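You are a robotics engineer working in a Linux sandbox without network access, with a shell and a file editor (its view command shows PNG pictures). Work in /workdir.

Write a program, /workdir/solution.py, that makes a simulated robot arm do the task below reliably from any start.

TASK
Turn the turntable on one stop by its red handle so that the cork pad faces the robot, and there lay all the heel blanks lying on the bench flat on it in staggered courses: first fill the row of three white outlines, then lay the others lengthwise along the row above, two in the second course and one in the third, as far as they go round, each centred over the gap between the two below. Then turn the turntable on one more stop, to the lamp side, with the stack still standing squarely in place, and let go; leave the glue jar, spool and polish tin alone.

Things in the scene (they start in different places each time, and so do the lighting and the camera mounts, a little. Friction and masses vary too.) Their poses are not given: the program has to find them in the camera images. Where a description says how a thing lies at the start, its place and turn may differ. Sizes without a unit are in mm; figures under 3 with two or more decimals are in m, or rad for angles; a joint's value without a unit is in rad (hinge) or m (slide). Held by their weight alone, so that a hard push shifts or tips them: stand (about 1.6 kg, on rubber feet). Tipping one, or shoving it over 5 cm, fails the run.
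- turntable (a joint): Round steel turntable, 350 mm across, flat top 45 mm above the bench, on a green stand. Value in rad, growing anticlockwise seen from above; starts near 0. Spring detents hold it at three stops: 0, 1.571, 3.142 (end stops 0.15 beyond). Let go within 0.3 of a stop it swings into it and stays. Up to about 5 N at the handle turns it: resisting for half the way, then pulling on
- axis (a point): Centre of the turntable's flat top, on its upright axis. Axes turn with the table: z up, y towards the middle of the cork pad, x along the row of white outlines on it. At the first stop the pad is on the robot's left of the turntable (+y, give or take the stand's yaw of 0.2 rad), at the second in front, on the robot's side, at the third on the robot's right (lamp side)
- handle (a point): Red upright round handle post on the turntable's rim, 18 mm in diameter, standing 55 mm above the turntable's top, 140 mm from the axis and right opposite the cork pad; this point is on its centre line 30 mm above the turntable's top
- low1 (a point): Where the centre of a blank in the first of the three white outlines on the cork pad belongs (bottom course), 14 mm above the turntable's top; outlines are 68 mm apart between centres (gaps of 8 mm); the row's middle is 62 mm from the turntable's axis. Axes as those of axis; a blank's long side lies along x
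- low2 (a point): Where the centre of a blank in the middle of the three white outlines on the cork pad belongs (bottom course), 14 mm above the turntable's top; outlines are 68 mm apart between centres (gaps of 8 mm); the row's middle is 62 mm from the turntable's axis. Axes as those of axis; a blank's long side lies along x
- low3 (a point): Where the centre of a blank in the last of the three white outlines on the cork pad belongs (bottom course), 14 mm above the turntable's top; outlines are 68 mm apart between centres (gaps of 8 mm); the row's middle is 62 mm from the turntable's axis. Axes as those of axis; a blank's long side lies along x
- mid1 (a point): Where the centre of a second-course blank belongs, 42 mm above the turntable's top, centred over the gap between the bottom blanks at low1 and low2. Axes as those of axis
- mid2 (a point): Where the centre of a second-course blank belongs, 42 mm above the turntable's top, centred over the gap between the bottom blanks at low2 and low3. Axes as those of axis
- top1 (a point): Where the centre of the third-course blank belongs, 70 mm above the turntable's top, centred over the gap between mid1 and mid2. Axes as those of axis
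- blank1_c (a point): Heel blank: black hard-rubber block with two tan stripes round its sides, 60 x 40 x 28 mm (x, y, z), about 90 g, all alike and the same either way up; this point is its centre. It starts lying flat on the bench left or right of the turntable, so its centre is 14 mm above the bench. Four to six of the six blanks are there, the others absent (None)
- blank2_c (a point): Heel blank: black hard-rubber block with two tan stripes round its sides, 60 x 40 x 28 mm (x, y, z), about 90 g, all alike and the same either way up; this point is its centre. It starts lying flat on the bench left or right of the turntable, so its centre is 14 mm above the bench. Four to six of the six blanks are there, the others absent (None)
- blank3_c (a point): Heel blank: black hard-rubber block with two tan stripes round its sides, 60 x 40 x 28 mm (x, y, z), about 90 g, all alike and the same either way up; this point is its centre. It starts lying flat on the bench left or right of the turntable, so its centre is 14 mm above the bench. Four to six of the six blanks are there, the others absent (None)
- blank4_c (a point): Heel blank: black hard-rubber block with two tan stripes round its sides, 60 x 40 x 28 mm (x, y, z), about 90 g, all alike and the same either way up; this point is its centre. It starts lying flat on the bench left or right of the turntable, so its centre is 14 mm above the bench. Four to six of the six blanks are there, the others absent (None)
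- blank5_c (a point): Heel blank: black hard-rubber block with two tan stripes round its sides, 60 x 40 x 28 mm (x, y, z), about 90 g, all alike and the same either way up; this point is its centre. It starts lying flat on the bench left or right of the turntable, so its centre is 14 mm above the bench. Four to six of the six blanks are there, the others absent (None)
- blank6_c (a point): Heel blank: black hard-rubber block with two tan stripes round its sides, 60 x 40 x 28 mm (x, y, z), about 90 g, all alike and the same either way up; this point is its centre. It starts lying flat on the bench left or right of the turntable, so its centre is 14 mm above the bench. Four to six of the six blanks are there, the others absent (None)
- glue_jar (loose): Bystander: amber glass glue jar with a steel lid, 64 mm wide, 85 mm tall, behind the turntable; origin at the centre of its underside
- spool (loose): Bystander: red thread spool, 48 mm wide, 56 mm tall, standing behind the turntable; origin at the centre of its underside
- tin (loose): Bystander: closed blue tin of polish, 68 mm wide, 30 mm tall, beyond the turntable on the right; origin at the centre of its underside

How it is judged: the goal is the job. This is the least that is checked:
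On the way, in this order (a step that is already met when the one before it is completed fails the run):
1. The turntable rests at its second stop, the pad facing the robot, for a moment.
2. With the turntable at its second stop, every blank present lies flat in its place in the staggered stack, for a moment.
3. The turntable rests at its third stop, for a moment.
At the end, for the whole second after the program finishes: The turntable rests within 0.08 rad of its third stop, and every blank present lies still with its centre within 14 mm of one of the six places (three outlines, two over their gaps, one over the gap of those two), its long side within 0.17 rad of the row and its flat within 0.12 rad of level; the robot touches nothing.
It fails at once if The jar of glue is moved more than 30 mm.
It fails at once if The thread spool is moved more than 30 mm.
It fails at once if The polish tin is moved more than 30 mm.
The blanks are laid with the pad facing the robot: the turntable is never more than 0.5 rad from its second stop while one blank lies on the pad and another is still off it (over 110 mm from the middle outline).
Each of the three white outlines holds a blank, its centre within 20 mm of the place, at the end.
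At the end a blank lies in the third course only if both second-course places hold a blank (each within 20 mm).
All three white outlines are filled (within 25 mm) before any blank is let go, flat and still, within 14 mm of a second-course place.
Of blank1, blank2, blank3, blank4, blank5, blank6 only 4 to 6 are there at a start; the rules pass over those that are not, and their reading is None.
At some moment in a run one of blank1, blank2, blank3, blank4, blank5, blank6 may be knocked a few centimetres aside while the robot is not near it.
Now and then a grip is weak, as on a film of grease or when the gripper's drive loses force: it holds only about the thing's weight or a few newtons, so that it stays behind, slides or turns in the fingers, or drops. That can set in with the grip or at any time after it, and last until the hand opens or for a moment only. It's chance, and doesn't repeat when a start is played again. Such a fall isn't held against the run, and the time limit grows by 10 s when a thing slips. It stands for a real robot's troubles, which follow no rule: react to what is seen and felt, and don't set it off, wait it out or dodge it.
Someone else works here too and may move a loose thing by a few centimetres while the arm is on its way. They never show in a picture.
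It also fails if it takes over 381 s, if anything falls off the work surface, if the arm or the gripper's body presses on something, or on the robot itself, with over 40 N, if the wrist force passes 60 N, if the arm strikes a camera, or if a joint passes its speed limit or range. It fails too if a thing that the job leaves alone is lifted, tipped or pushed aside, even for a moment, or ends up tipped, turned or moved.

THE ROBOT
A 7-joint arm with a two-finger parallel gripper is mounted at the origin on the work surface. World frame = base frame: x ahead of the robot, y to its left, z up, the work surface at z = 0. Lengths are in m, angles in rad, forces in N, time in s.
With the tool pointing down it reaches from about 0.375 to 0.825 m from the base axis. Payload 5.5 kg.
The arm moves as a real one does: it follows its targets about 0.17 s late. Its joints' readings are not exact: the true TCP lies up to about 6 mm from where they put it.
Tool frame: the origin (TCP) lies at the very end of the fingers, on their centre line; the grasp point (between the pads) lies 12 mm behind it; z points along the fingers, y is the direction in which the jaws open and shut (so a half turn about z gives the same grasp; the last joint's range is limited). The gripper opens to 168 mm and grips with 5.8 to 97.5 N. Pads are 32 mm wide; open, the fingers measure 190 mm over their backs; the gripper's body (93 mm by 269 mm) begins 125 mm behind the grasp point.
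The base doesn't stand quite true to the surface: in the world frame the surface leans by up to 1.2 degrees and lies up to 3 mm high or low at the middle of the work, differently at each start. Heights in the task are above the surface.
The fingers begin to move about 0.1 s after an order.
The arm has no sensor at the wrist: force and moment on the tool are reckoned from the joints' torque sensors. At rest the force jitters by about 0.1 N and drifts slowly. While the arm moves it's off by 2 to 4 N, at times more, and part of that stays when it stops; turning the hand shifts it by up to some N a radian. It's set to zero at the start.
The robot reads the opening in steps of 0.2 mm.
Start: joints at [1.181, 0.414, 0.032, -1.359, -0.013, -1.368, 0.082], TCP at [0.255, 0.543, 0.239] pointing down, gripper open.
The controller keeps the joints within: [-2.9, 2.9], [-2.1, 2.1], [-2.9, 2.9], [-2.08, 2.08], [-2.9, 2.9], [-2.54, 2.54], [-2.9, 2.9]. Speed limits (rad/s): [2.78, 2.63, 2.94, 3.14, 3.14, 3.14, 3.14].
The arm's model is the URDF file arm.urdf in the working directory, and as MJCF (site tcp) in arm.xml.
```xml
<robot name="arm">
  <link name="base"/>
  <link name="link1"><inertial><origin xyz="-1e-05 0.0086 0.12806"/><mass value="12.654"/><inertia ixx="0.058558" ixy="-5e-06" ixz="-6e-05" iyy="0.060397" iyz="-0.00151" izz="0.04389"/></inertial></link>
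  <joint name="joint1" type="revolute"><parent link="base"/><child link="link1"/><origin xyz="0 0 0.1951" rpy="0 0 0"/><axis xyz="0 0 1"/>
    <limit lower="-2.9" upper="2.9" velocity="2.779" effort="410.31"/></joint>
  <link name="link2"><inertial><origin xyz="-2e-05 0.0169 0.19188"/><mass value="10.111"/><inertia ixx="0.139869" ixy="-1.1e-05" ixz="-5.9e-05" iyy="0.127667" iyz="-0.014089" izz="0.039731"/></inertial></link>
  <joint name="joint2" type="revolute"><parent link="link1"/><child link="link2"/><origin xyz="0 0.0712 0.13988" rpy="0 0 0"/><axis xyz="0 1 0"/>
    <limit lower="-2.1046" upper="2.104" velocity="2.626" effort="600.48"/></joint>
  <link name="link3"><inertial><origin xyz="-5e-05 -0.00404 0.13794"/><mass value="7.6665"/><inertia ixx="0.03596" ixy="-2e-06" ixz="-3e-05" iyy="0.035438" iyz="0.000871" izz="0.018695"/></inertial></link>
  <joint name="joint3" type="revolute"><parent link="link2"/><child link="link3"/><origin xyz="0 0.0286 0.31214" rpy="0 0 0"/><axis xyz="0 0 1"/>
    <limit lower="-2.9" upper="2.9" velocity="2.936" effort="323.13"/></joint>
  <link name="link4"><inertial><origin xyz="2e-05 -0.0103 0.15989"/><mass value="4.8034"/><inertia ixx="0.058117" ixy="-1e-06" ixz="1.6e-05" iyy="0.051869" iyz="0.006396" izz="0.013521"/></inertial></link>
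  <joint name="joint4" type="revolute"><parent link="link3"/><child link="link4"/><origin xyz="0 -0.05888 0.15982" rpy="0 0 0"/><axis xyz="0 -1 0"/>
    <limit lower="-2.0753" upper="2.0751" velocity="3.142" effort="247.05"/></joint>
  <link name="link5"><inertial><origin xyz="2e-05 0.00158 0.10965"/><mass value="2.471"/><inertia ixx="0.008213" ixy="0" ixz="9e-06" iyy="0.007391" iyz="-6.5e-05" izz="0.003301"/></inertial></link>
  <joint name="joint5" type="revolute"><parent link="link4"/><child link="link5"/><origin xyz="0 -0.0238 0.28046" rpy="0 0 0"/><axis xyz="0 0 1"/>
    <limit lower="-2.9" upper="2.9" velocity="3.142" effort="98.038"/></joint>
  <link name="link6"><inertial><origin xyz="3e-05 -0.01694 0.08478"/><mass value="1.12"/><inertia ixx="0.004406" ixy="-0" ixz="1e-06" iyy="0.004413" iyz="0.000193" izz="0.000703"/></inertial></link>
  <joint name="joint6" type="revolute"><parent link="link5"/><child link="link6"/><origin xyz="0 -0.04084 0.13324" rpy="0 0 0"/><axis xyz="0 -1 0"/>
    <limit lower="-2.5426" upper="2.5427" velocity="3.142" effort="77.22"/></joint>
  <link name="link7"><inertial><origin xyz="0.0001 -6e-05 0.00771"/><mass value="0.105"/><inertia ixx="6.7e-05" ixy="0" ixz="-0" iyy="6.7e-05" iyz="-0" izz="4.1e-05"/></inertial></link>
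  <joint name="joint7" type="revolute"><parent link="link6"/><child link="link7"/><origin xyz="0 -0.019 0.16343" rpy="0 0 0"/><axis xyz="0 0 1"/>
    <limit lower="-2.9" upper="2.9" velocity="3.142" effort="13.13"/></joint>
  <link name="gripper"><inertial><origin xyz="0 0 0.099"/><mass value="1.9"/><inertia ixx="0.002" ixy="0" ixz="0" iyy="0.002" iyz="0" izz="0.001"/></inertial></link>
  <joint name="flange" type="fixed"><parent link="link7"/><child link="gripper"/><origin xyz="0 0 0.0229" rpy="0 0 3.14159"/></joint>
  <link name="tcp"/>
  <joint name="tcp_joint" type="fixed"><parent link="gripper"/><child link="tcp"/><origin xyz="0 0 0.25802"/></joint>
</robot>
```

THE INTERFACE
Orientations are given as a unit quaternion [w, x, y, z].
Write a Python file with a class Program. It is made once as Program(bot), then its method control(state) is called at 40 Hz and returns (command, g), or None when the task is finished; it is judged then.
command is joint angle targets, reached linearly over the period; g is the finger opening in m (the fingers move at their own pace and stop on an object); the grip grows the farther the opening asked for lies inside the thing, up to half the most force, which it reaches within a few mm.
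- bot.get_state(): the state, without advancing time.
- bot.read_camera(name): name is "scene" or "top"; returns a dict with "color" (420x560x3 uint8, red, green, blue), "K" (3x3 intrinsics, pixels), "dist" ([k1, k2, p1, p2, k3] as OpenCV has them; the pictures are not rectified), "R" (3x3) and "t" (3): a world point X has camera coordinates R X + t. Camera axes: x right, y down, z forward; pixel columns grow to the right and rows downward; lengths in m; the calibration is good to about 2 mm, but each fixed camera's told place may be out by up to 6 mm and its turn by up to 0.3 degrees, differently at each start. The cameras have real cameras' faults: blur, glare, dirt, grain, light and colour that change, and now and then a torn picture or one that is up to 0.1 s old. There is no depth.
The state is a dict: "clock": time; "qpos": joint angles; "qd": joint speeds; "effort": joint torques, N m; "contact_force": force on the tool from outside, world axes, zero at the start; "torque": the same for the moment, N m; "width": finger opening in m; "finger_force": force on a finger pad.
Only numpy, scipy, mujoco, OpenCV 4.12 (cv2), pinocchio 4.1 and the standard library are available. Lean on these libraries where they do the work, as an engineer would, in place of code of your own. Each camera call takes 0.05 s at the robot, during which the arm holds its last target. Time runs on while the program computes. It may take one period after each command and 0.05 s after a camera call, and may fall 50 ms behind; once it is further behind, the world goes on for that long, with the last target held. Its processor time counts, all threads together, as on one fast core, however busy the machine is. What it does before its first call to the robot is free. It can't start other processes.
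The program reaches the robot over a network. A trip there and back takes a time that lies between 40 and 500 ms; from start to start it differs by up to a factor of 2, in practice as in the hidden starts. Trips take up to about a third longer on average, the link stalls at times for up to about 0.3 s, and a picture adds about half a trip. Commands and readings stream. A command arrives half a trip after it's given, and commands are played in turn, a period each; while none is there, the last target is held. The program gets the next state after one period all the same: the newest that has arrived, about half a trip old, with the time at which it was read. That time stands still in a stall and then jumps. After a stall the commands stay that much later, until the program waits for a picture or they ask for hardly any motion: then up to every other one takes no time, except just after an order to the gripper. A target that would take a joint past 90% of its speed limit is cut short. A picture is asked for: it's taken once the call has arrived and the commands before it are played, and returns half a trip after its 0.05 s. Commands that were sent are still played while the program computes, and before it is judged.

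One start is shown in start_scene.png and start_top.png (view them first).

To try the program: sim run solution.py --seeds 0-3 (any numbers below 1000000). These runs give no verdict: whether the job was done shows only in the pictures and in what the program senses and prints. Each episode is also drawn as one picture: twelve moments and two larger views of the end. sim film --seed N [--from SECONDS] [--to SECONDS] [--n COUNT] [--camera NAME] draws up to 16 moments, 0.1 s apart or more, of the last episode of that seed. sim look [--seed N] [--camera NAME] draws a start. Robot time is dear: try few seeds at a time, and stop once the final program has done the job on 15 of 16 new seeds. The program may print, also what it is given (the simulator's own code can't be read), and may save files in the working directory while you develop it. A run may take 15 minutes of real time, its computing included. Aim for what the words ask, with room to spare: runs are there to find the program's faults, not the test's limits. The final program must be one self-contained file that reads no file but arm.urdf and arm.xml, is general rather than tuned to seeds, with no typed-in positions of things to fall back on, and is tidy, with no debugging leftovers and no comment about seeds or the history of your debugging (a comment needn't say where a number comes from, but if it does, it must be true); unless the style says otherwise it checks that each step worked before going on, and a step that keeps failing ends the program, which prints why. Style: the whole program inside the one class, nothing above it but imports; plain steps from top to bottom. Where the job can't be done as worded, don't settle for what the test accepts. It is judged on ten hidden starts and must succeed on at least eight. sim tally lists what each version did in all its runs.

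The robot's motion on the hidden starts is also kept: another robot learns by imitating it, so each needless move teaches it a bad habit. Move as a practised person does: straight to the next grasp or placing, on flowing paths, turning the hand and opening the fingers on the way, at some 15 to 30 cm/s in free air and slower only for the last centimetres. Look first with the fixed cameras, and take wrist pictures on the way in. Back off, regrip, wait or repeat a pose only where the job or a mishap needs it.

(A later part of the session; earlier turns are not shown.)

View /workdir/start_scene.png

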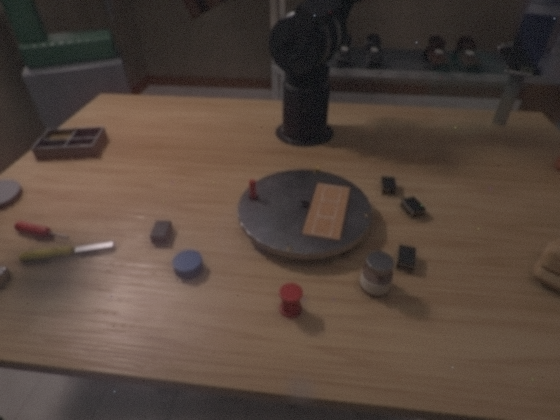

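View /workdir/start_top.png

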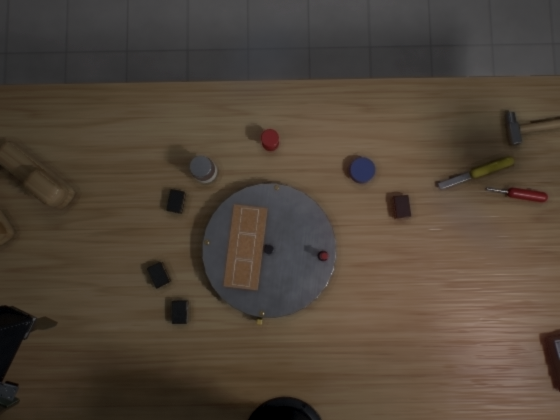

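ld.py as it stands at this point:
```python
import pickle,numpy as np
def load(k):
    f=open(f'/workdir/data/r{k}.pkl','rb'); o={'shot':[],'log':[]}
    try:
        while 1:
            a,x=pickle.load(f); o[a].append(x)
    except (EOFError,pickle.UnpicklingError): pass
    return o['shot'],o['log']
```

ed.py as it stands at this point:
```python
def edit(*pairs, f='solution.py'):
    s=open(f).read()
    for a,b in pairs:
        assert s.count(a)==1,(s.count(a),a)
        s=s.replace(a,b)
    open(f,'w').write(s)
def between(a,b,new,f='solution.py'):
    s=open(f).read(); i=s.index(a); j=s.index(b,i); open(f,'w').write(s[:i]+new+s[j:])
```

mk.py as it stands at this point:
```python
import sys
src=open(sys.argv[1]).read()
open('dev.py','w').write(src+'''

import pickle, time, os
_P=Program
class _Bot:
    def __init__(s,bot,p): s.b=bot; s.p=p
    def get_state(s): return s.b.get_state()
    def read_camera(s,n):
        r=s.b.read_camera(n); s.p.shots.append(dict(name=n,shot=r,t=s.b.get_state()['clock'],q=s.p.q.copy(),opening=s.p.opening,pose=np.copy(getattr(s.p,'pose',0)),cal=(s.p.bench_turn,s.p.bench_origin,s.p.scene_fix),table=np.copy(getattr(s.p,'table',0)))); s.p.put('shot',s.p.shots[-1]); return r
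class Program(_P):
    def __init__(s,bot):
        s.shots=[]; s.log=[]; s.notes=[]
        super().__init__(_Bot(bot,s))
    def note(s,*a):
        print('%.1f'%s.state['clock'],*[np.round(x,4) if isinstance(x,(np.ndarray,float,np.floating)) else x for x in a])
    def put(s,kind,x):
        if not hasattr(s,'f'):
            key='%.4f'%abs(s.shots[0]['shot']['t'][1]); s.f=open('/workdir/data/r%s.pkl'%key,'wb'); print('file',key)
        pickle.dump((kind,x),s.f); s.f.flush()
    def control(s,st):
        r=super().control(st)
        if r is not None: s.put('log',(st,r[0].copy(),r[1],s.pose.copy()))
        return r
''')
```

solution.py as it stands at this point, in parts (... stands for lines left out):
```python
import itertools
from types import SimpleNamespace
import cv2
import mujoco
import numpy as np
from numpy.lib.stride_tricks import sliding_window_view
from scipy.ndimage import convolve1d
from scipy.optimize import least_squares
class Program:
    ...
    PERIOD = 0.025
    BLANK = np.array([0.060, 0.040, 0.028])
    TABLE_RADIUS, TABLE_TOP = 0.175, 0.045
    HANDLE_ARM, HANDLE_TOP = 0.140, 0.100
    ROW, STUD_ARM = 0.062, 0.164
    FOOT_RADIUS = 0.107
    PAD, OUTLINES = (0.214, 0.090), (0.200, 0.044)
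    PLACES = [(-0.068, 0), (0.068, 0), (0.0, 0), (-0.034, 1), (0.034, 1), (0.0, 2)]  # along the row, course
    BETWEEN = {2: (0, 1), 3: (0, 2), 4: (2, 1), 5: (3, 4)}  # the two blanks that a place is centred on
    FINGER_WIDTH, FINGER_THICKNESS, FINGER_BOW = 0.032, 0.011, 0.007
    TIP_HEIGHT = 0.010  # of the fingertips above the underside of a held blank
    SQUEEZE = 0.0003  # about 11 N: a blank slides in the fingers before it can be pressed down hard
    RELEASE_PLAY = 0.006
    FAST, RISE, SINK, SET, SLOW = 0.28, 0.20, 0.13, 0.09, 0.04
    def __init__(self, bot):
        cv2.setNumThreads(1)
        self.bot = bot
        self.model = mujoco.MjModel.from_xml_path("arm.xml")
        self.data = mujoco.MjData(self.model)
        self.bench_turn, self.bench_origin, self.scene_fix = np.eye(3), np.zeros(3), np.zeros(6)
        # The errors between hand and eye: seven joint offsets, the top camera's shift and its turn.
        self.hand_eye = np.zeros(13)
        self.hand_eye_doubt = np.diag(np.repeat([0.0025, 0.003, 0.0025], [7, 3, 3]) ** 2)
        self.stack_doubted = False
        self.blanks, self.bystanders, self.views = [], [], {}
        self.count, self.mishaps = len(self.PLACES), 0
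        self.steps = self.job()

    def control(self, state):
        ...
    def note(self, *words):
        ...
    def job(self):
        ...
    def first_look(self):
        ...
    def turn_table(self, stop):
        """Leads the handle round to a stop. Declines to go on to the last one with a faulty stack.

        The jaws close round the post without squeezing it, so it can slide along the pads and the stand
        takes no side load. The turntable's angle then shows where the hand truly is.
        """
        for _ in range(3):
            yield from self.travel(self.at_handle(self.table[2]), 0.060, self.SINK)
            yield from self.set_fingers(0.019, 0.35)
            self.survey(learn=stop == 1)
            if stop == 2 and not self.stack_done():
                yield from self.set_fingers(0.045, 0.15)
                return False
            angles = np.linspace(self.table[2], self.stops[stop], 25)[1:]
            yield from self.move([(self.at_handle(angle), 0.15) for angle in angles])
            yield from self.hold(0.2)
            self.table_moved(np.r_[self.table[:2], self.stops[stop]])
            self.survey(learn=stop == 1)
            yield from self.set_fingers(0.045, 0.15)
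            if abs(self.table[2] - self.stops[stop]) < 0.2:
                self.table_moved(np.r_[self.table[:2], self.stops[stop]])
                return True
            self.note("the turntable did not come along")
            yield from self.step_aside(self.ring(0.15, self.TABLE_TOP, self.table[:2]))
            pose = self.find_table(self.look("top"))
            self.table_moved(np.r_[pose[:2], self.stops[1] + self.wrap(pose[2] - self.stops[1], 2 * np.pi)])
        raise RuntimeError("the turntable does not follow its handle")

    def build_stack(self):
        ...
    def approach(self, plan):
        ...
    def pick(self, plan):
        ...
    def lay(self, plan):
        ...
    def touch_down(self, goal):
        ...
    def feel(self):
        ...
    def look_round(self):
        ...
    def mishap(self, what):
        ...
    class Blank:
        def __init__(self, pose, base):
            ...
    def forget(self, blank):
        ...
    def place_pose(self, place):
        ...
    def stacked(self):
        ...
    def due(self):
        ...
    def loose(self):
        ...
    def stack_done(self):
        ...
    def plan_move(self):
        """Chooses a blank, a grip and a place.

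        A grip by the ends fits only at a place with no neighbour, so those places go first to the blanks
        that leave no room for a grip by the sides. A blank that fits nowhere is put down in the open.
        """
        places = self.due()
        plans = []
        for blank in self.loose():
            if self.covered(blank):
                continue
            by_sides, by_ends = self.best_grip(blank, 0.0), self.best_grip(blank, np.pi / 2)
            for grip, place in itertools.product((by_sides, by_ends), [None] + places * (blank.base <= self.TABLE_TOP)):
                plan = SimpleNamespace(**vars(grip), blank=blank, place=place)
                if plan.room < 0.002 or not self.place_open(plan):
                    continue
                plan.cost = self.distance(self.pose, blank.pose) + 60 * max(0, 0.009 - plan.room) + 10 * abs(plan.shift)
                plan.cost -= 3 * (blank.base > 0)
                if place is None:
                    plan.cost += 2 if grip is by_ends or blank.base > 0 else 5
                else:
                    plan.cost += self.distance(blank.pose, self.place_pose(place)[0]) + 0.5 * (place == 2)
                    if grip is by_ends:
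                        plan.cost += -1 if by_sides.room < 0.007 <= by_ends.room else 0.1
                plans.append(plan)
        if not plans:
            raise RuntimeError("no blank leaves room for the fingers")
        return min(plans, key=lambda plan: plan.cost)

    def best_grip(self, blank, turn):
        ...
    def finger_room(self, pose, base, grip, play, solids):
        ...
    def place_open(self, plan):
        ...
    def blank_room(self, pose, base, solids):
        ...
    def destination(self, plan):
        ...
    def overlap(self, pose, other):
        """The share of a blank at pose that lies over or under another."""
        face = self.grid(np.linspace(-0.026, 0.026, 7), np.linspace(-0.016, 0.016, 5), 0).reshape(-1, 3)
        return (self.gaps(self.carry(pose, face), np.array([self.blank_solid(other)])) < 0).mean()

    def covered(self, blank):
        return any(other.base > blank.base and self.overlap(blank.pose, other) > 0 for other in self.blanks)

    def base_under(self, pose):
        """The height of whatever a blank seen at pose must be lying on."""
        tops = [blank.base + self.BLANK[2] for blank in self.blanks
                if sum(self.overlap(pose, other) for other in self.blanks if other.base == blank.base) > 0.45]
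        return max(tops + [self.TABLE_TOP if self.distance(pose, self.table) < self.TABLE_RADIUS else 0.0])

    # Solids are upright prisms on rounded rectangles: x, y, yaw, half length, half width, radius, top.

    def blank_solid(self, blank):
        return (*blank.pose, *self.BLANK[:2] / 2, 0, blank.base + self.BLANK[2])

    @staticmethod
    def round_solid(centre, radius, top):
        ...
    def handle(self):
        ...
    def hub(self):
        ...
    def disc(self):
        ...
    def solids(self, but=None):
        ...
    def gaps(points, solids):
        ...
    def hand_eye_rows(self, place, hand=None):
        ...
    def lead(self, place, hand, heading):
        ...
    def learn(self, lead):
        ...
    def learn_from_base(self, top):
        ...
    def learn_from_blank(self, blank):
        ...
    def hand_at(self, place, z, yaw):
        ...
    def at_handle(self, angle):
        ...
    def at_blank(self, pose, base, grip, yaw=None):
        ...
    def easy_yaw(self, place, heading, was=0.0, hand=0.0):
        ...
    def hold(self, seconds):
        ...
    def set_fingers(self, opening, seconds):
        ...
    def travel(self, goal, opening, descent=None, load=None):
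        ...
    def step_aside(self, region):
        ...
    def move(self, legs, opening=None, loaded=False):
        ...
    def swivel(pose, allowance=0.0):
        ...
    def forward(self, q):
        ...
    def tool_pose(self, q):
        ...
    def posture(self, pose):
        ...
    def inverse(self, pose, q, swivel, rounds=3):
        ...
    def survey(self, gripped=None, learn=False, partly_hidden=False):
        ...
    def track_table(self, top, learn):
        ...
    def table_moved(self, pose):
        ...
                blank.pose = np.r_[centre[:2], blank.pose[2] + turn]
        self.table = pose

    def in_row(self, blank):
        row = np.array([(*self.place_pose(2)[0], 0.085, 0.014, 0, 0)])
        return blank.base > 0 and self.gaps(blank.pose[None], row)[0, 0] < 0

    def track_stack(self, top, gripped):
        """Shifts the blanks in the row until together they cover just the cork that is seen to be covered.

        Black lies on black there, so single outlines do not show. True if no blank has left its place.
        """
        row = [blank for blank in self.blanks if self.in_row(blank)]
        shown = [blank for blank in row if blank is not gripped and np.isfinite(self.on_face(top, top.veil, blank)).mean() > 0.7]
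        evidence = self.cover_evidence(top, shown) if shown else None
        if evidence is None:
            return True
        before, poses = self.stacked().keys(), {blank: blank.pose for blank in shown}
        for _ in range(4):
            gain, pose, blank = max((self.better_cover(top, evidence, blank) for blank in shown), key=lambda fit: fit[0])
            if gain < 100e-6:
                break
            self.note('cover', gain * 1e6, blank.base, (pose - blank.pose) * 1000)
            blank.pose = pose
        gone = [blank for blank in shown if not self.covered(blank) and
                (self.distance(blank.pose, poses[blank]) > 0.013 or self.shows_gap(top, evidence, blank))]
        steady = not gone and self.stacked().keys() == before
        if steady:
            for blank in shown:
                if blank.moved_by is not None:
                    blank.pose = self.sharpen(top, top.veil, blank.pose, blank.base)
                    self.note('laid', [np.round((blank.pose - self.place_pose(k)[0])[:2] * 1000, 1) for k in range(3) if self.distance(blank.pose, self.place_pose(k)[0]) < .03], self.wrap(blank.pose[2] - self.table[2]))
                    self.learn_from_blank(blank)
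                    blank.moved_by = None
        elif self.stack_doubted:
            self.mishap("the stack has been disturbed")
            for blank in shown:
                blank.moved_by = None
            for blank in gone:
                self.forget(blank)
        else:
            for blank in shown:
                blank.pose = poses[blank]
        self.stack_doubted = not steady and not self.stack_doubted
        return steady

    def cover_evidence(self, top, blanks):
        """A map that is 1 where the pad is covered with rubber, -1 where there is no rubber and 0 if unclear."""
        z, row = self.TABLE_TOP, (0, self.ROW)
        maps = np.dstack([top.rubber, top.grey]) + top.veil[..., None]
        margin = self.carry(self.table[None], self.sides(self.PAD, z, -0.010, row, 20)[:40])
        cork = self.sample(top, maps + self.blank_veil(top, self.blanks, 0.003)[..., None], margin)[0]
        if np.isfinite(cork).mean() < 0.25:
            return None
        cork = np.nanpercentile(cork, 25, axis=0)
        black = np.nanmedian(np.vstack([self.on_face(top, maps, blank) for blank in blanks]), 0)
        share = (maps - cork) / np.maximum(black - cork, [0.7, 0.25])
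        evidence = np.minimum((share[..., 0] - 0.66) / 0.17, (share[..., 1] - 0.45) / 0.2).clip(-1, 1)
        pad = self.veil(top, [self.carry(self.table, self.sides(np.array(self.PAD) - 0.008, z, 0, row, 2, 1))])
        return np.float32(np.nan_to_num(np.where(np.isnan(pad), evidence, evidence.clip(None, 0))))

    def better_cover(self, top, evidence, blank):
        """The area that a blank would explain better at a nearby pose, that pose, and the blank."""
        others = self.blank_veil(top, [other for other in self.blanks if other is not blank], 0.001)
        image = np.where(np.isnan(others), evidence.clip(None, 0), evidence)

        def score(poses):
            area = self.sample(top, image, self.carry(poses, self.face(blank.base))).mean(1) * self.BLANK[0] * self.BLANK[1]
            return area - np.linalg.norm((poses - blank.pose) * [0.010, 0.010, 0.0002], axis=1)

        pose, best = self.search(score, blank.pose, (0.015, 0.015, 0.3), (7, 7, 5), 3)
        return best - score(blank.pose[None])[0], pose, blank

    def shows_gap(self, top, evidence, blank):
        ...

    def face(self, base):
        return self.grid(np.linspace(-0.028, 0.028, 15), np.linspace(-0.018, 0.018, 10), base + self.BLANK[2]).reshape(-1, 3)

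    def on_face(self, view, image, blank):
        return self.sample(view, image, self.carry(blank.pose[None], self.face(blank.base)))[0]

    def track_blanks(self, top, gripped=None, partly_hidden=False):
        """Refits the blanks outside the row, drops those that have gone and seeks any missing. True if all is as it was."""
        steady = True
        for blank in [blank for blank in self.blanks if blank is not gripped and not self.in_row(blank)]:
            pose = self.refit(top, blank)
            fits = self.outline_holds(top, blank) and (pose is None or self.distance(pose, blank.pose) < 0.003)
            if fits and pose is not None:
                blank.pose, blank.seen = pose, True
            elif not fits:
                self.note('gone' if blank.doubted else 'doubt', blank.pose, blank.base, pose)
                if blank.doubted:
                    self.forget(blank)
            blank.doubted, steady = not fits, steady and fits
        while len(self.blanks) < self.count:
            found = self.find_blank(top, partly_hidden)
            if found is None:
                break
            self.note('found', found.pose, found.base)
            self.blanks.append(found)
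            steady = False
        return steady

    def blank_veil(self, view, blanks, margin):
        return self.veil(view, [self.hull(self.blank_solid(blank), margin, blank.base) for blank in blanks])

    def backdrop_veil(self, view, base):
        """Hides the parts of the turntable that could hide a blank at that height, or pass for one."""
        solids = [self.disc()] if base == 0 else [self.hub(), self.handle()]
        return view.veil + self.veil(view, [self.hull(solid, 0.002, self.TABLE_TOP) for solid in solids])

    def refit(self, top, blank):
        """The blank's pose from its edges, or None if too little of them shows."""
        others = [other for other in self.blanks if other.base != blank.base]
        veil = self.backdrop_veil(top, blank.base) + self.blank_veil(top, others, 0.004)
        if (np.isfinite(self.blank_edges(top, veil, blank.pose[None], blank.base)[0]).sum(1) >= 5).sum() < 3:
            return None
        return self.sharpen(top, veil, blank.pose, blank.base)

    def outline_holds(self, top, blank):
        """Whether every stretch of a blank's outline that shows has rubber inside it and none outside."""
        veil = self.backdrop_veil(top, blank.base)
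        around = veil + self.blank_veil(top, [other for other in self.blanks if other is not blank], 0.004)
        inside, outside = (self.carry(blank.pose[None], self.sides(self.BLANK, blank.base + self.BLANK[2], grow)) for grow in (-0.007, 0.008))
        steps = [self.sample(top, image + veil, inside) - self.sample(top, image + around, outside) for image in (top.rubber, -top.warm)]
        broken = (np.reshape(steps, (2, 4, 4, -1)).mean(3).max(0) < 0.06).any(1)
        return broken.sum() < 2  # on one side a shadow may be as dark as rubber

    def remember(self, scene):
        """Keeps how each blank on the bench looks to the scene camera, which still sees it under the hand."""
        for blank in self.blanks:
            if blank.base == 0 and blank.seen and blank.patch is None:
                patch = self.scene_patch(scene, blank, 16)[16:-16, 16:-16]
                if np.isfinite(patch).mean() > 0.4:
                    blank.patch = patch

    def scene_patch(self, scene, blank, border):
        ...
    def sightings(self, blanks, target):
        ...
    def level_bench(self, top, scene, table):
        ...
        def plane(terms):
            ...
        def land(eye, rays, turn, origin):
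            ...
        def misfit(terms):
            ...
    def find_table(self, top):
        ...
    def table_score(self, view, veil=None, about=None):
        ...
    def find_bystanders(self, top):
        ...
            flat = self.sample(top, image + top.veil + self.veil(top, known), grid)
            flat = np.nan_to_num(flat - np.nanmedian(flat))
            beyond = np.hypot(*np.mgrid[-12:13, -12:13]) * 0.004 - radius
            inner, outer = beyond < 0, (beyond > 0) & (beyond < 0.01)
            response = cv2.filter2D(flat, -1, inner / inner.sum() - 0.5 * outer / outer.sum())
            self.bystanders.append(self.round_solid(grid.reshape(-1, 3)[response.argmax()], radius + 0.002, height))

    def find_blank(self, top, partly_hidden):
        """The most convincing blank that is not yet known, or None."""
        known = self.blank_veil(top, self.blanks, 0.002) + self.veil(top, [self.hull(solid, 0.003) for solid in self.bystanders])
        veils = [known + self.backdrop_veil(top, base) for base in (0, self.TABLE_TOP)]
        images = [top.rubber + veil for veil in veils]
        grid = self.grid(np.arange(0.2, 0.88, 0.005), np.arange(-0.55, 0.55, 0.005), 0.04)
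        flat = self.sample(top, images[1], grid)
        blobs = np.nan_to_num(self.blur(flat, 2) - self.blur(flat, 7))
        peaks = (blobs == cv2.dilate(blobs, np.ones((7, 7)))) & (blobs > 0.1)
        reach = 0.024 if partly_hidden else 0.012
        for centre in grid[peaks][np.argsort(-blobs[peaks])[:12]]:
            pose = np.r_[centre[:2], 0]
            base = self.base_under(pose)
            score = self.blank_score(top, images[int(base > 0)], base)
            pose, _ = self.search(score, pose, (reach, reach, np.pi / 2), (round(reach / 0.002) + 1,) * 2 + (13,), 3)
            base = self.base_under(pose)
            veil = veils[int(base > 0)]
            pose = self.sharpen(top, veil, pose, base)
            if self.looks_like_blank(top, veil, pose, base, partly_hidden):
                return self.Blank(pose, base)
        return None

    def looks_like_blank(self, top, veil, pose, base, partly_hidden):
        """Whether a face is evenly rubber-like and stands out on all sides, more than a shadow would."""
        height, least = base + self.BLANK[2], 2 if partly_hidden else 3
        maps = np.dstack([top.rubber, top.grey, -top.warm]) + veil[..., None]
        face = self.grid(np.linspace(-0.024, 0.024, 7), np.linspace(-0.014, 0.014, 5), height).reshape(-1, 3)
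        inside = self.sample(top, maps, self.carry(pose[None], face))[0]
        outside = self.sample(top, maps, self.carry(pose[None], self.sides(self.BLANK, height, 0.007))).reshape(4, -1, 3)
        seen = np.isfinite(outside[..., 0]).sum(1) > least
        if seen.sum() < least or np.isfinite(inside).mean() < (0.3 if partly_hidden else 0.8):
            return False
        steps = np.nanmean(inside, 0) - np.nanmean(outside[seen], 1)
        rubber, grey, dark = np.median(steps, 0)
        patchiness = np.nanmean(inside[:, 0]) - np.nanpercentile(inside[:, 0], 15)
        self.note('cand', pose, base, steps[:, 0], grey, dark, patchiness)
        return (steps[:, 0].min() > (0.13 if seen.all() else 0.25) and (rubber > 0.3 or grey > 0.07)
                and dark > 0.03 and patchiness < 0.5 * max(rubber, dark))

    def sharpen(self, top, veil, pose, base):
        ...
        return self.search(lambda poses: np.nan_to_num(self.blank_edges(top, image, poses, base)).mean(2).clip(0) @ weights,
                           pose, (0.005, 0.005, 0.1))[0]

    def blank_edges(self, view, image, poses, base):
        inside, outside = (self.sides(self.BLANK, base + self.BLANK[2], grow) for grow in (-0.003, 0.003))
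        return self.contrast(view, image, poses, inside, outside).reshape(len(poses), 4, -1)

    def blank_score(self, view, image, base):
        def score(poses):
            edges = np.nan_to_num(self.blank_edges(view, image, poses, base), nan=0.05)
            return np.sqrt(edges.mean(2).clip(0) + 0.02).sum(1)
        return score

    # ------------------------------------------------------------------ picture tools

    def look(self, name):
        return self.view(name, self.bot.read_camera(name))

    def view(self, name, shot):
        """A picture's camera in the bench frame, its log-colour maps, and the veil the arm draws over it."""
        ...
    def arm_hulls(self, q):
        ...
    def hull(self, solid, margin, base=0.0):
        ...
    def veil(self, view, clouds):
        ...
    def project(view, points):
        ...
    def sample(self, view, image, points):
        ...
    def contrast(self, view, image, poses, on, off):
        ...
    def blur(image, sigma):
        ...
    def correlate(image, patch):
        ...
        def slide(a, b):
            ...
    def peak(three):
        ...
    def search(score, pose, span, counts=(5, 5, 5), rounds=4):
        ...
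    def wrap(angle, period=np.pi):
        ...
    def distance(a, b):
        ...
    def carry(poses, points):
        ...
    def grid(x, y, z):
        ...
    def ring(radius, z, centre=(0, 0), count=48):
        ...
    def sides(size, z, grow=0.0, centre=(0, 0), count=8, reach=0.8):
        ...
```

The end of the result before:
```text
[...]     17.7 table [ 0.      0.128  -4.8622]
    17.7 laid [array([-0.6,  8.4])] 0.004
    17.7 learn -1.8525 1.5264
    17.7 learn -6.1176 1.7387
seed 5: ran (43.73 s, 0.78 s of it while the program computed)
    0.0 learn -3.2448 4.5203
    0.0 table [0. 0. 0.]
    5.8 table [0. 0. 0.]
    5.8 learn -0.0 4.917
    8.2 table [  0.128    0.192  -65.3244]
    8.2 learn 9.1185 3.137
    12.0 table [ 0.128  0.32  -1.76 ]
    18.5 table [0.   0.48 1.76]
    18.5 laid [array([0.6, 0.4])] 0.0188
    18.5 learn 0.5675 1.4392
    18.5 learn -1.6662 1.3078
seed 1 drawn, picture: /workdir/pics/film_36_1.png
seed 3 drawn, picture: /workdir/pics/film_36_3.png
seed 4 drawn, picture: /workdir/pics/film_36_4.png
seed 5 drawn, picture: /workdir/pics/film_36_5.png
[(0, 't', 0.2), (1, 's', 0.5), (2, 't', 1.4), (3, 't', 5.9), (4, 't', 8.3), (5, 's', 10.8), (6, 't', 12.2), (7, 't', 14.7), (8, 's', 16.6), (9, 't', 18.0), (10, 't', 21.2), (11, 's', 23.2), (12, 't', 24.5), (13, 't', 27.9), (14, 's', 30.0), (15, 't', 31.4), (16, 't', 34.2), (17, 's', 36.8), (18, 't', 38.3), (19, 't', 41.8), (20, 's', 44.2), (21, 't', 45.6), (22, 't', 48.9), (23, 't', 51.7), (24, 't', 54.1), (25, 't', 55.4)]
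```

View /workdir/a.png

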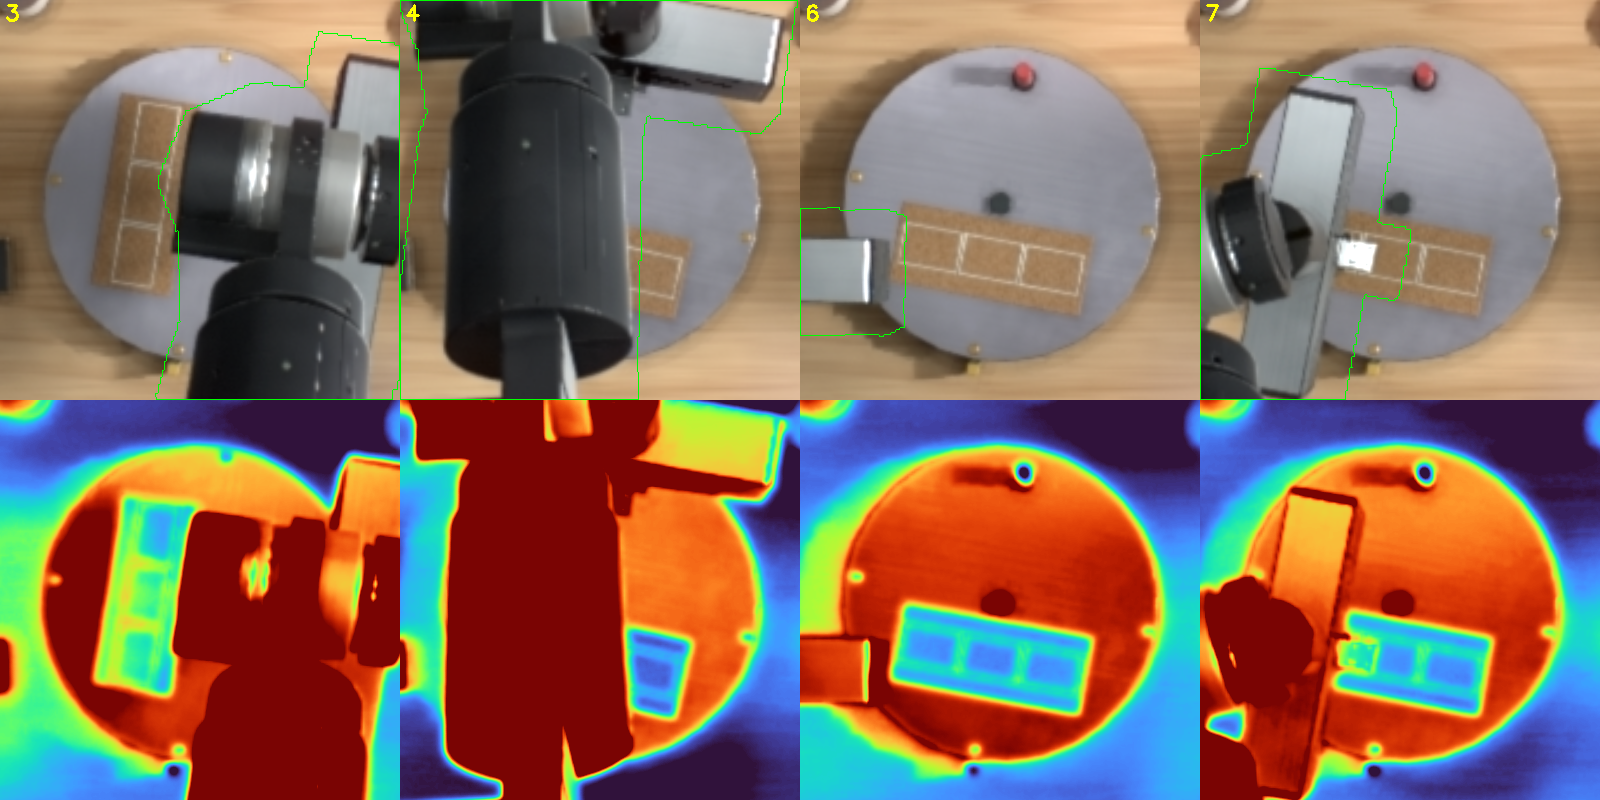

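```bash
cd /workdir && cat > t12.py <<'E'
from ld import *; from solution import *
P=Program(None); ims=[]
for key in ('0.5920','0.5762','0.5830','0.5659','o0.5884','o0.5883'):
    sh,_=load(key); S=[s for s in sh if s['name']=='scene' and s['t']<46][-2:]
    for s in S:
        P.bench_turn,P.bench_origin,P.scene_fix=sh[-1]['cal']; P.q=s['q']; P.opening=.04; v=P.view('scene',s['shot']); P.table=s['table']
        c=P.place_pose(2)[0]; u=P.project(v,np.array([[c[0],c[1],.08]]))[0].astype(int); col=s['shot']['color'][...,::-1].astype('f')
        ims.append(cv2.resize((col*140/col.mean()).clip(0,255).astype('uint8')[u[1]-40:u[1]+40,u[0]-65:u[0]+65],None,fx=4,fy=4,interpolation=cv2.INTER_CUBIC))
    print(v.eye, P.view('top',sh[0]['shot']).eye)
cv2.imwrite('a.png',np.vstack([np.hstack(ims[i:i+3]) for i in range(0,12,3)]))
E
python t12.py
```

View /workdir/a.png

```text
[1.27207601 0.0881873  0.67696699] [ 0.44031896 -0.00864613  1.25593984]
[1.25923511 0.05905146 0.67664606] [0.44828176 0.01267665 1.24044743]
[1.25355192 0.05184276 0.65291304] [ 4.40798991e-01 -4.43015755e-04  1.25219514e+00]
[1.27694588 0.05559565 0.67429273] [ 0.46903211 -0.00223824  1.25497484]
[1.26470065 0.07141135 0.68234819] [ 0.4650546  -0.00988354  1.23162522]
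[1.28402998 0.0757084  0.6672557 ] [0.46347428 0.01870696 1.25786344]
```

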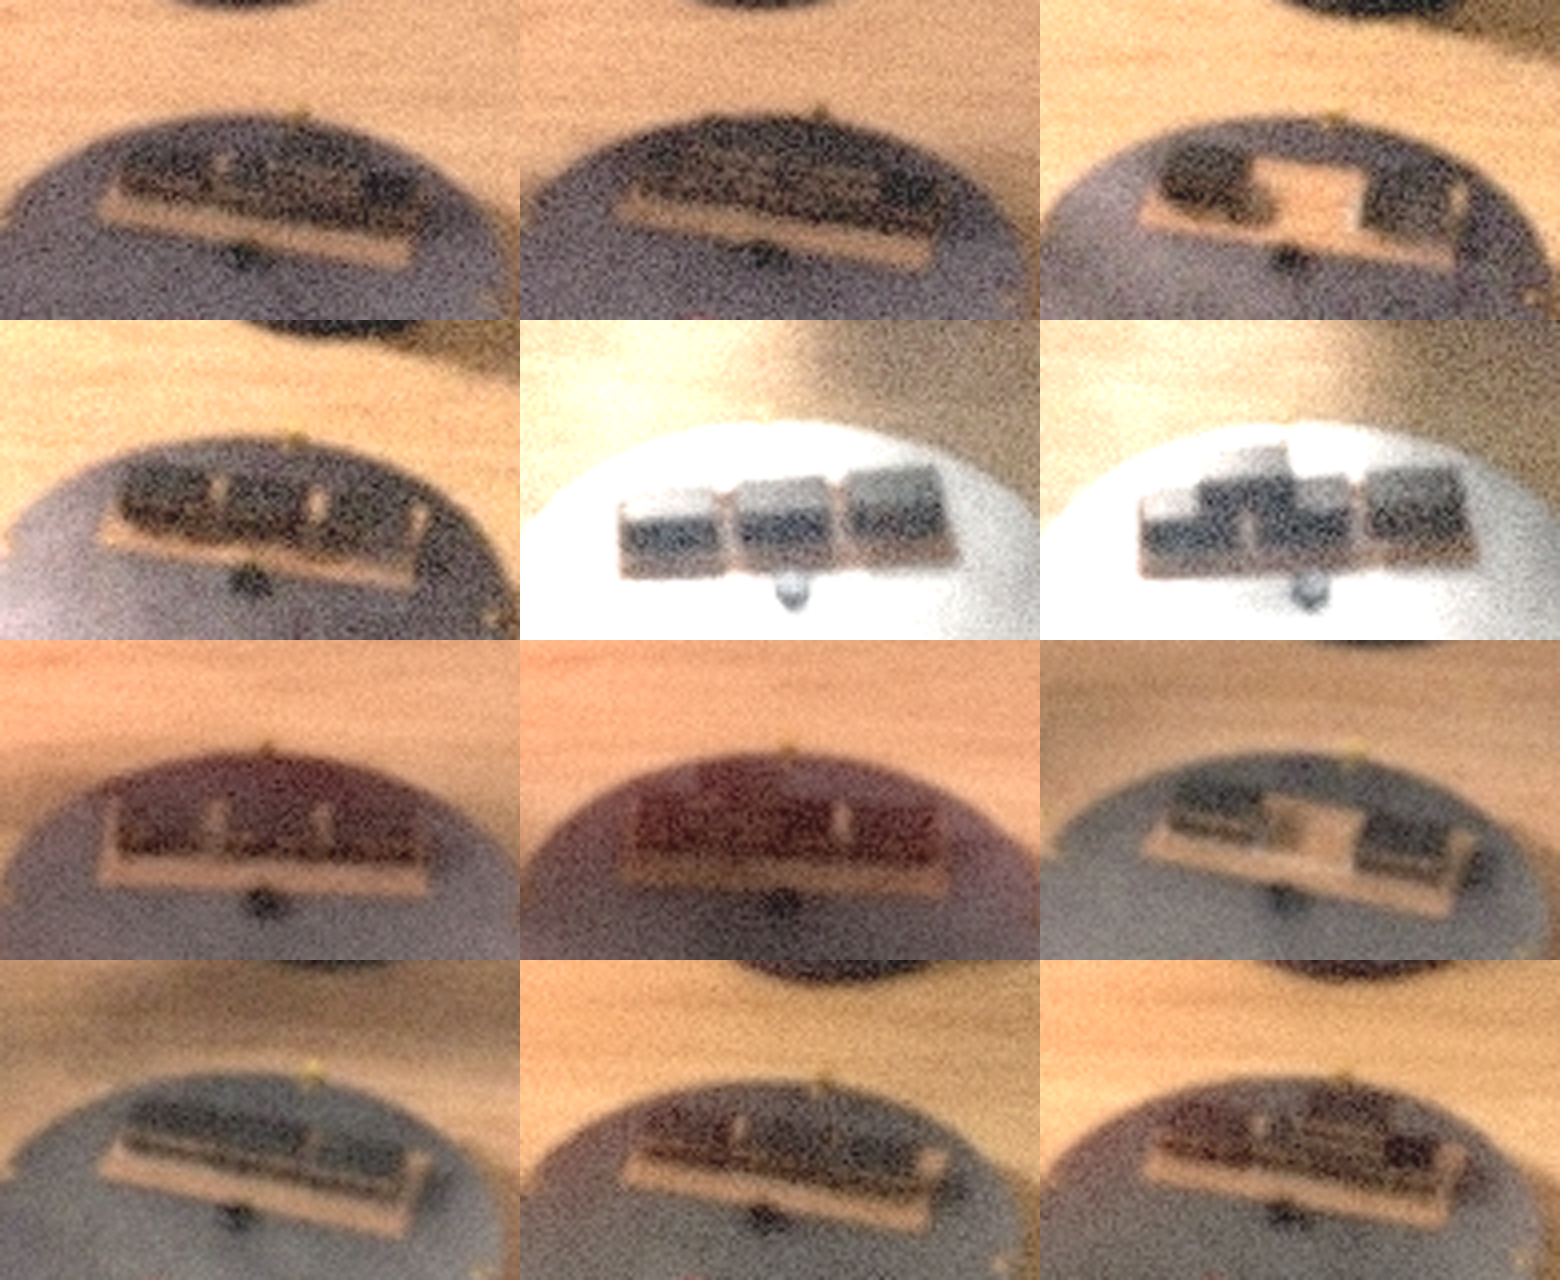

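```bash
cd /workdir && cp solution.py v3.py && cat > e1.py <<'E'
from ed import *
edit(("""            for grip, place in itertools.product((by_sides, by_ends), [None] + places * (blank.base <= self.TABLE_TOP)):
""","""            places = [None] + self.due()
            for grip, place in itertools.product((by_sides, by_ends), places):
"""),
("""        places = self.due()
        plans = []
""","""        plans = []
"""),
("""            yield from self.travel(self.at_handle(self.table[2]), 0.060, self.SINK)
            yield from self.set_fingers(0.019, 0.35)
""","""            yield from self.travel(self.at_handle(self.table[2]), 0.052, self.SINK)
            yield from self.set_fingers(0.019, 0.5 if stop == 1 else 0.2)
"""),
("            yield from self.hold(0.2)\n            self.table_moved","            yield from self.hold(0.45 if stop == 1 else 0.2)\n            self.table_moved"),
)
between("    def base_under(","    # Solids are",'''    def base_under(self, pose):
        """The height of whatever a blank seen at pose must be lying on."""
        shares = [(blank.base, self.overlap(pose, blank)) for blank in self.blanks]
        tops = [base + self.BLANK[2] for base, _ in shares if sum(share for level, share in shares if level == base) > 0.4]
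        return max(tops + [self.TABLE_TOP if self.distance(pose, self.table) < self.TABLE_RADIUS else 0.0])

''')
between("    def track_stack(","    def cover_evidence(",'''    def track_stack(self, top, gripped):
        """Follows the blanks on the turntable. True if none has left its place."""
        shown = [blank for blank in self.blanks if blank.base > 0 and blank is not gripped
                 and np.isfinite(self.on_face(top, top.veil, blank)).mean() > 0.7]
        evidence = self.cover_evidence(top, shown) if shown else None
        if evidence is None:
            return True
        before, poses = self.stacked().keys(), {blank: blank.pose for blank in shown}
        gone = [blank for blank in shown if not self.covered(blank) and self.has_gone(top, evidence, blank)]
        if not gone and len(self.blanks) >= self.count:
            self.fit_row(top, evidence, [blank for blank in shown if self.in_row(blank)])
        steady = not gone and self.stacked().keys() == before
        if steady:
            for blank in shown:
                if blank.moved_by is not None:
                    blank.pose = self.sharpen(top, top.veil, blank.pose, blank.base)
                    self.note('laid', [np.round((blank.pose - self.place_pose(k)[0])[:2] * 1000, 1) for k in range(3) if self.distance(blank.pose, self.place_pose(k)[0]) < .03], self.wrap(blank.pose[2] - self.table[2]))
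                    self.learn_from_blank(blank)
                    blank.moved_by = None
        elif self.stack_doubted:
            self.mishap("the stack has been disturbed")
            for blank in shown:
                blank.moved_by = None
            for blank in gone:
                self.forget(blank)
        else:
            for blank in shown:
                blank.pose = poses[blank]
        self.stack_doubted = not steady and not self.stack_doubted
        return steady

    def has_gone(self, top, evidence, blank):
        """Whether an uncovered blank on the turntable no longer lies where it did."""
        score = self.face_score(top, blank.base, self.blackness(top))
        near, here = self.search(score, blank.pose, (0.004, 0.004, 0.08), rounds=2)
        if not self.in_row(blank):
            return -9 < here < 1.5
        far, there = self.search(score, blank.pose, (0.027, 0.027, 0), (19, 19, 1), 1)
        far, there = self.search(score, far, (0.003, 0.003, 0.1), rounds=2)
        self.note('face', blank.base, here, there, (far - blank.pose) * 1000)
        return self.shows_gap(top, evidence, blank) or self.distance(self.better_cover(top, evidence, blank)[1], blank.pose) > 0.013

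    def fit_row(self, top, evidence, row):
        """Shifts the blanks in the row until together they cover just the cork that is seen to be covered."""
        for _ in range(4 if row else 0):
            gain, pose, blank = max((self.better_cover(top, evidence, blank) for blank in row), key=lambda fit: fit[0])
            if gain < 100e-6:
                break
            self.note('cover', gain * 1e6, blank.base, (pose - blank.pose) * 1000)
            blank.pose = pose

''')
edit(("if other is not blank], 0.001)","if other is not blank], 0.002)"))
between("    def track_blanks(","    def remember(",'''    def track_blanks(self, top, gripped=None, partly_hidden=False):
        """Refits the blanks on the bench, drops those that have gone and seeks any missing. True if all is as it was."""
        steady = True
        for blank in [blank for blank in self.blanks if blank.base == 0 and blank is not gripped]:
            pose = self.refit(top, blank)
            fits = self.outline_holds(top, blank) and (pose is None or self.distance(pose, blank.pose) < 0.003)
            if fits and pose is not None:
                blank.pose, blank.seen = pose, True
            elif not fits:
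                self.note('gone' if blank.doubted else 'doubt', blank.pose, blank.base, pose)
                if blank.doubted:
                    self.forget(blank)
            blank.doubted, steady = not fits, steady and fits
        while len(self.blanks) < self.count:
            found = self.find_on_bench(top, partly_hidden) or self.find_on_table(top)
            if found is None:
                break
            self.note('found', found.pose, found.base)
            self.blanks.append(found)
            steady = False
        return steady

    def blank_veil(self, view, blanks, margin):
        return self.veil(view, [self.hull(self.blank_solid(blank), margin, blank.base) for blank in blanks])

    def bench_veil(self, view):
        """Hides the arm and the turntable."""
        return view.veil + self.veil(view, [self.hull(self.disc(), 0.002, self.TABLE_TOP)])

    def refit(self, top, blank):
        """The blank's pose from its edges, or None if too little of them shows."""
        veil = self.bench_veil(top)
        if (np.isfinite(self.blank_edges(top, veil, blank.pose[None], 0)[0]).sum(1) >= 5).sum() < 3:
            return None
        return self.sharpen(top, veil, blank.pose, 0)

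    def outline_holds(self, top, blank):
        """Whether every stretch of a blank's outline that shows has rubber inside it and none outside."""
        veil = self.bench_veil(top)
        around = veil + self.blank_veil(top, [other for other in self.blanks if other is not blank], 0.004)
        inside, outside = (self.carry(blank.pose[None], self.sides(self.BLANK, self.BLANK[2], grow)) for grow in (-0.007, 0.008))
        steps = [self.sample(top, image + veil, inside) - self.sample(top, image + around, outside) for image in (top.rubber, -top.warm)]
        broken = (np.reshape(steps, (2, 4, 4, -1)).mean(3).max(0) < 0.06).any(1)
        return broken.sum() < 2  # on one side a shadow may be as dark as rubber

''')
between("    def find_blank(","        \"\"\"Whether a face is evenly",'''    def find_on_bench(self, top, partly_hidden):
        """The most convincing blank on the bench that is not yet known, or None."""
        known = self.blank_veil(top, self.blanks, 0.002) + self.veil(top, [self.hull(solid, 0.003) for solid in self.bystanders])
        veil = known + self.bench_veil(top)
        image = top.rubber + veil
        grid = self.grid(np.arange(0.2, 0.88, 0.005), np.arange(-0.55, 0.55, 0.005), self.BLANK[2])
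        flat = self.sample(top, image, grid)
        blobs = np.nan_to_num(self.blur(flat, 2) - self.blur(flat, 7))
        peaks = (blobs == cv2.dilate(blobs, np.ones((7, 7)))) & (blobs > 0.1)
        reach = 0.024 if partly_hidden else 0.012

        def score(poses):
            edges = np.nan_to_num(self.blank_edges(top, image, poses, 0), nan=0.05)
            return np.sqrt(edges.mean(2).clip(0) + 0.02).sum(1)

        for centre in grid[peaks][np.argsort(-blobs[peaks])[:12]]:
            pose, _ = self.search(score, centre * [1, 1, 0], (reach, reach, np.pi / 2), (round(reach / 0.002) + 1,) * 2 + (13,), 3)
            pose = self.sharpen(top, veil, pose, 0)
            if self.looks_like_blank(top, veil, pose, partly_hidden):
                return self.Blank(pose, 0.0)
        return None

    def find_on_table(self, top):
        """The most convincing unknown face on the turntable near where a blank was lost, or None."""
        if self.last_seen is None or np.isnan(self.sample(top, top.veil, self.ring(0.06, 0.08, self.last_seen)[None])).any():
            return None
        height, black = self.TABLE_TOP + self.BLANK[2], self.blackness(top)
        spots = self.grid(*(middle + np.arange(-0.11, 0.11, 0.003) for middle in self.last_seen), height)
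        palest = cv2.dilate(np.nan_to_num(self.sample(top, top.warm + top.veil, spots), nan=9), np.ones((7, 7))).ravel()
        spots = spots.reshape(-1, 3) * [1, 1, 0]
        spots = spots[(palest < black + 0.4) & (self.gaps(spots, np.array([self.disc()]))[:, 0] < 0)]
        poses = (spots[:, None] + np.outer(np.arange(24) * np.pi / 24, [0, 0, 1])).reshape(-1, 3)
        for blank in self.blanks:
            poses = poses[np.linalg.norm(np.c_[(poses - blank.pose)[:, :2], 0.03 * self.wrap(poses[:, 2] - blank.pose[2])], axis=1) > 0.012]
        if not len(poses):
            return None
        score = self.face_score(top, self.TABLE_TOP, black)
        scores = np.hstack([score(part) for part in np.array_split(poses, len(poses) // 5000 + 1)])
        fits = []
        for pose in poses[np.argsort(-scores)[:12]]:
            base = self.base_under(pose)
            fits.append((*self.search(self.face_score(top, base, black), pose, (0.004, 0.004, 0.1), rounds=3), base))
        pose, best, base = max(fits, key=lambda fit: fit[1])
        self.note('table cand', pose, best, base, len(poses))
        return self.Blank(pose, base) if best > 2 else None

    def blackness(self, top):
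        """How dark the darkest patch of the turntable is."""
        spots = self.grid(*(middle + np.arange(-0.13, 0.13, 0.005) for middle in self.table[:2]), self.TABLE_TOP)
        return np.nanpercentile(self.sample(top, top.warm + top.veil, spots), 3)

    def face_score(self, top, base, black):
        """Rates poses by an even, dark face with an edge of any kind on each side, as black on black has."""
        maps, height = np.dstack([top.warm, top.grey]) + top.veil[..., None], base + self.BLANK[2]
        rims = np.vstack([self.sides(self.BLANK, height, grow, count=6) for grow in (-0.003, 0.002, 0.0045)])
        middle = self.grid(np.linspace(-0.026, 0.026, 7), np.linspace(-0.016, 0.016, 4), height).reshape(-1, 3)

        def score(poses):
            rim = self.sample(top, maps, self.carry(poses, rims)).reshape(len(poses), 3, 4, 6, 2)
            steps = np.sort(abs(rim[:, 1:] - rim[:, :1]).sum(-1).max(1), -1)[..., 1:4].mean(-1)
            face = self.sample(top, maps, self.carry(poses, middle))
            uneven, pale = abs(face - face.mean(1, keepdims=True)).mean((1, 2)), (face[..., 0] - black - 0.2).clip(0).mean(1)
            return np.nan_to_num(np.tanh(steps / 0.25).sum(1) - uneven / 0.05 - pale / 0.1, nan=-9)
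        return score

    def looks_like_blank(self, top, veil, pose, partly_hidden):
''')
edit(("height, least = base + self.BLANK[2], 2","height, least = self.BLANK[2], 2"),("self.note('cand', pose, base,","self.note('cand', pose,"),
("        self.stack_doubted = False\n","        self.stack_doubted, self.last_seen, self.felt = False, None, []\n"))
between("    def blank_score(","    # ------------------------------------------------------------------ picture tools","")
edit(("table=np.copy(getattr(s.p,'table',0)))","table=np.copy(getattr(s.p,'table',0)),blanks=[(b.pose.copy(),b.base) for b in s.p.blanks])"),f='mk.py')
E
python e1.py && cat t3.py && python t3.py 2>&1 | tail -30
```

```text
from solution import *
import pickle,glob,time
np.set_printoptions(precision=4,suppress=True,linewidth=200)
class B:
    def __init__(s,d): s.d=d; s.n={'top':0,'scene':0}
    def read_camera(s,n): s.n[n]+=1; return s.d[n][(s.n[n]-1)%4]
for f in sorted(glob.glob('data/s*.pkl')):
    P=Program(B(pickle.load(open(f,'rb')))); P.state=dict(clock=0,qpos=[1.181, 0.414, 0.032, -1.359, -0.013, -1.368, 0.082],width=.168)
    P.note=lambda *a: a[0] not in ('found','table','cand','sight') and print(*a[:3])
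    t=time.time(); P.first_look(); t1=time.time(); t2=time.time(); P.sightings(P.blanks[:2],P.blanks[0]); t3=time.time()
    P.table[2]+=np.pi/2; p=P.plan_move(); print(np.array(P.bystanders)[:,:2].ravel(),p.blank.pose,p.turn,p.room,p.shift,p.place,np.array([t1-t,t2-t1,t3-t2,time.time()-t3]))
learn -3.7184000000000004 4.551706163936063
6 blanks found [0.5112 0.0216 0.1602] [ 0.0073 -0.0034  1.    ]
[ 0.6872 -0.212   0.7472 -0.008   0.6952  0.216 ] [0.3452 0.2818 0.0144] 0.0 0.013 0 1 [1.4366 0.     0.0505 0.1019]
learn -2.6048000000000004 4.5474239418854046
4 blanks found [ 0.5125 -0.0104 -0.1744] [0.0042 0.0133 0.9999]
[ 0.7205 -0.244   0.7925  0.004   0.7045  0.188 ] [0.3888 0.3732 0.0088] 0.0 0.013 0 1 [2.3308 0.     0.0583 0.0875]
learn 3.4624 4.555360057182844
5 blanks found [ 0.5396 -0.0073 -0.0463] [-0.0046 -0.0051  1.    ]
[ 0.7156 -0.22    0.7676 -0.016   0.7236  0.24  ] [0.4726 0.268  0.1239] 0.0 0.013 0 1 [2.7589 0.     0.0777 0.0942]
learn -6.784 4.547736481401141
4 blanks found [ 0.5335  0.0298 -0.0673] [-0.001   0.0164  0.9999]
[ 0.7335 -0.24    0.7615 -0.052   0.7055  0.248 ] [0.3952 0.3145 0.4069] 0.0 0.013 0 1 [2.7006 0.     0.0574 0.0685]
learn -4.2303999999999995 4.554469279499165
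6 blanks found [ 0.5902 -0.0374 -0.1586] [0.0151 0.0023 0.9999]
[ 0.7542 -0.24    0.8342 -0.032   0.7422  0.256 ] [0.3916 0.3232 0.0772] 0.0 0.013 0 1 [1.7863 0.     0.0772 0.1477]
learn -4.256 4.555679989382487
5 blanks found [ 0.5846 -0.0101 -0.1872] [0.0129 0.0101 0.9999]
[ 0.7086 -0.24    0.8326 -0.06    0.7526  0.26  ] [ 0.396   0.287  -0.2199] 0.0 0.013 0 1 [2.4417 0.     0.0605 0.0819]
learn 4.5888 4.573345156324679
5 blanks found [ 0.5338 -0.0063  0.0022] [ 0.0134 -0.0154  0.9998]
[ 0.7218 -0.22    0.7658  0.028   0.7098  0.232 ] [ 0.3488  0.2634 -0.1408] 0.0 0.013 0 1 [2.4261 0.     0.0638 0.0854]
learn -0.64 4.580108346253636
4 blanks found [ 0.5793 -0.0434 -0.1432] [ 0.0099 -0.0034  0.9999]
[ 0.7433 -0.244   0.7993 -0.032   0.6913  0.236 ] [0.4798 0.3282 0.3278] 0.0 0.013 0 1 [2.2157 0.     0.0639 0.0749]
learn 0.8960000000000001 4.505646768474082
6 blanks found [ 0.4941 -0.0714  0.0524] [-0.0053 -0.0039  1.    ]
[ 0.7061 -0.188   0.7901 -0.028   0.7501  0.196 ] [ 0.35    0.2918 -0.0764] 0.0 0.013 0 1 [1.55   0.     0.0586 0.1038]
learn -8.153599999999999 4.550703595627695
6 blanks found [ 0.558   0.0117 -0.1536] [-0.009 -0.004  1.   ]
[ 0.718 -0.2    0.77   0.048  0.718  0.24 ] [0.3768 0.2988 0.3246] 0.0 0.013 0 1 [1.367  0.     0.0479 0.0736]
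```

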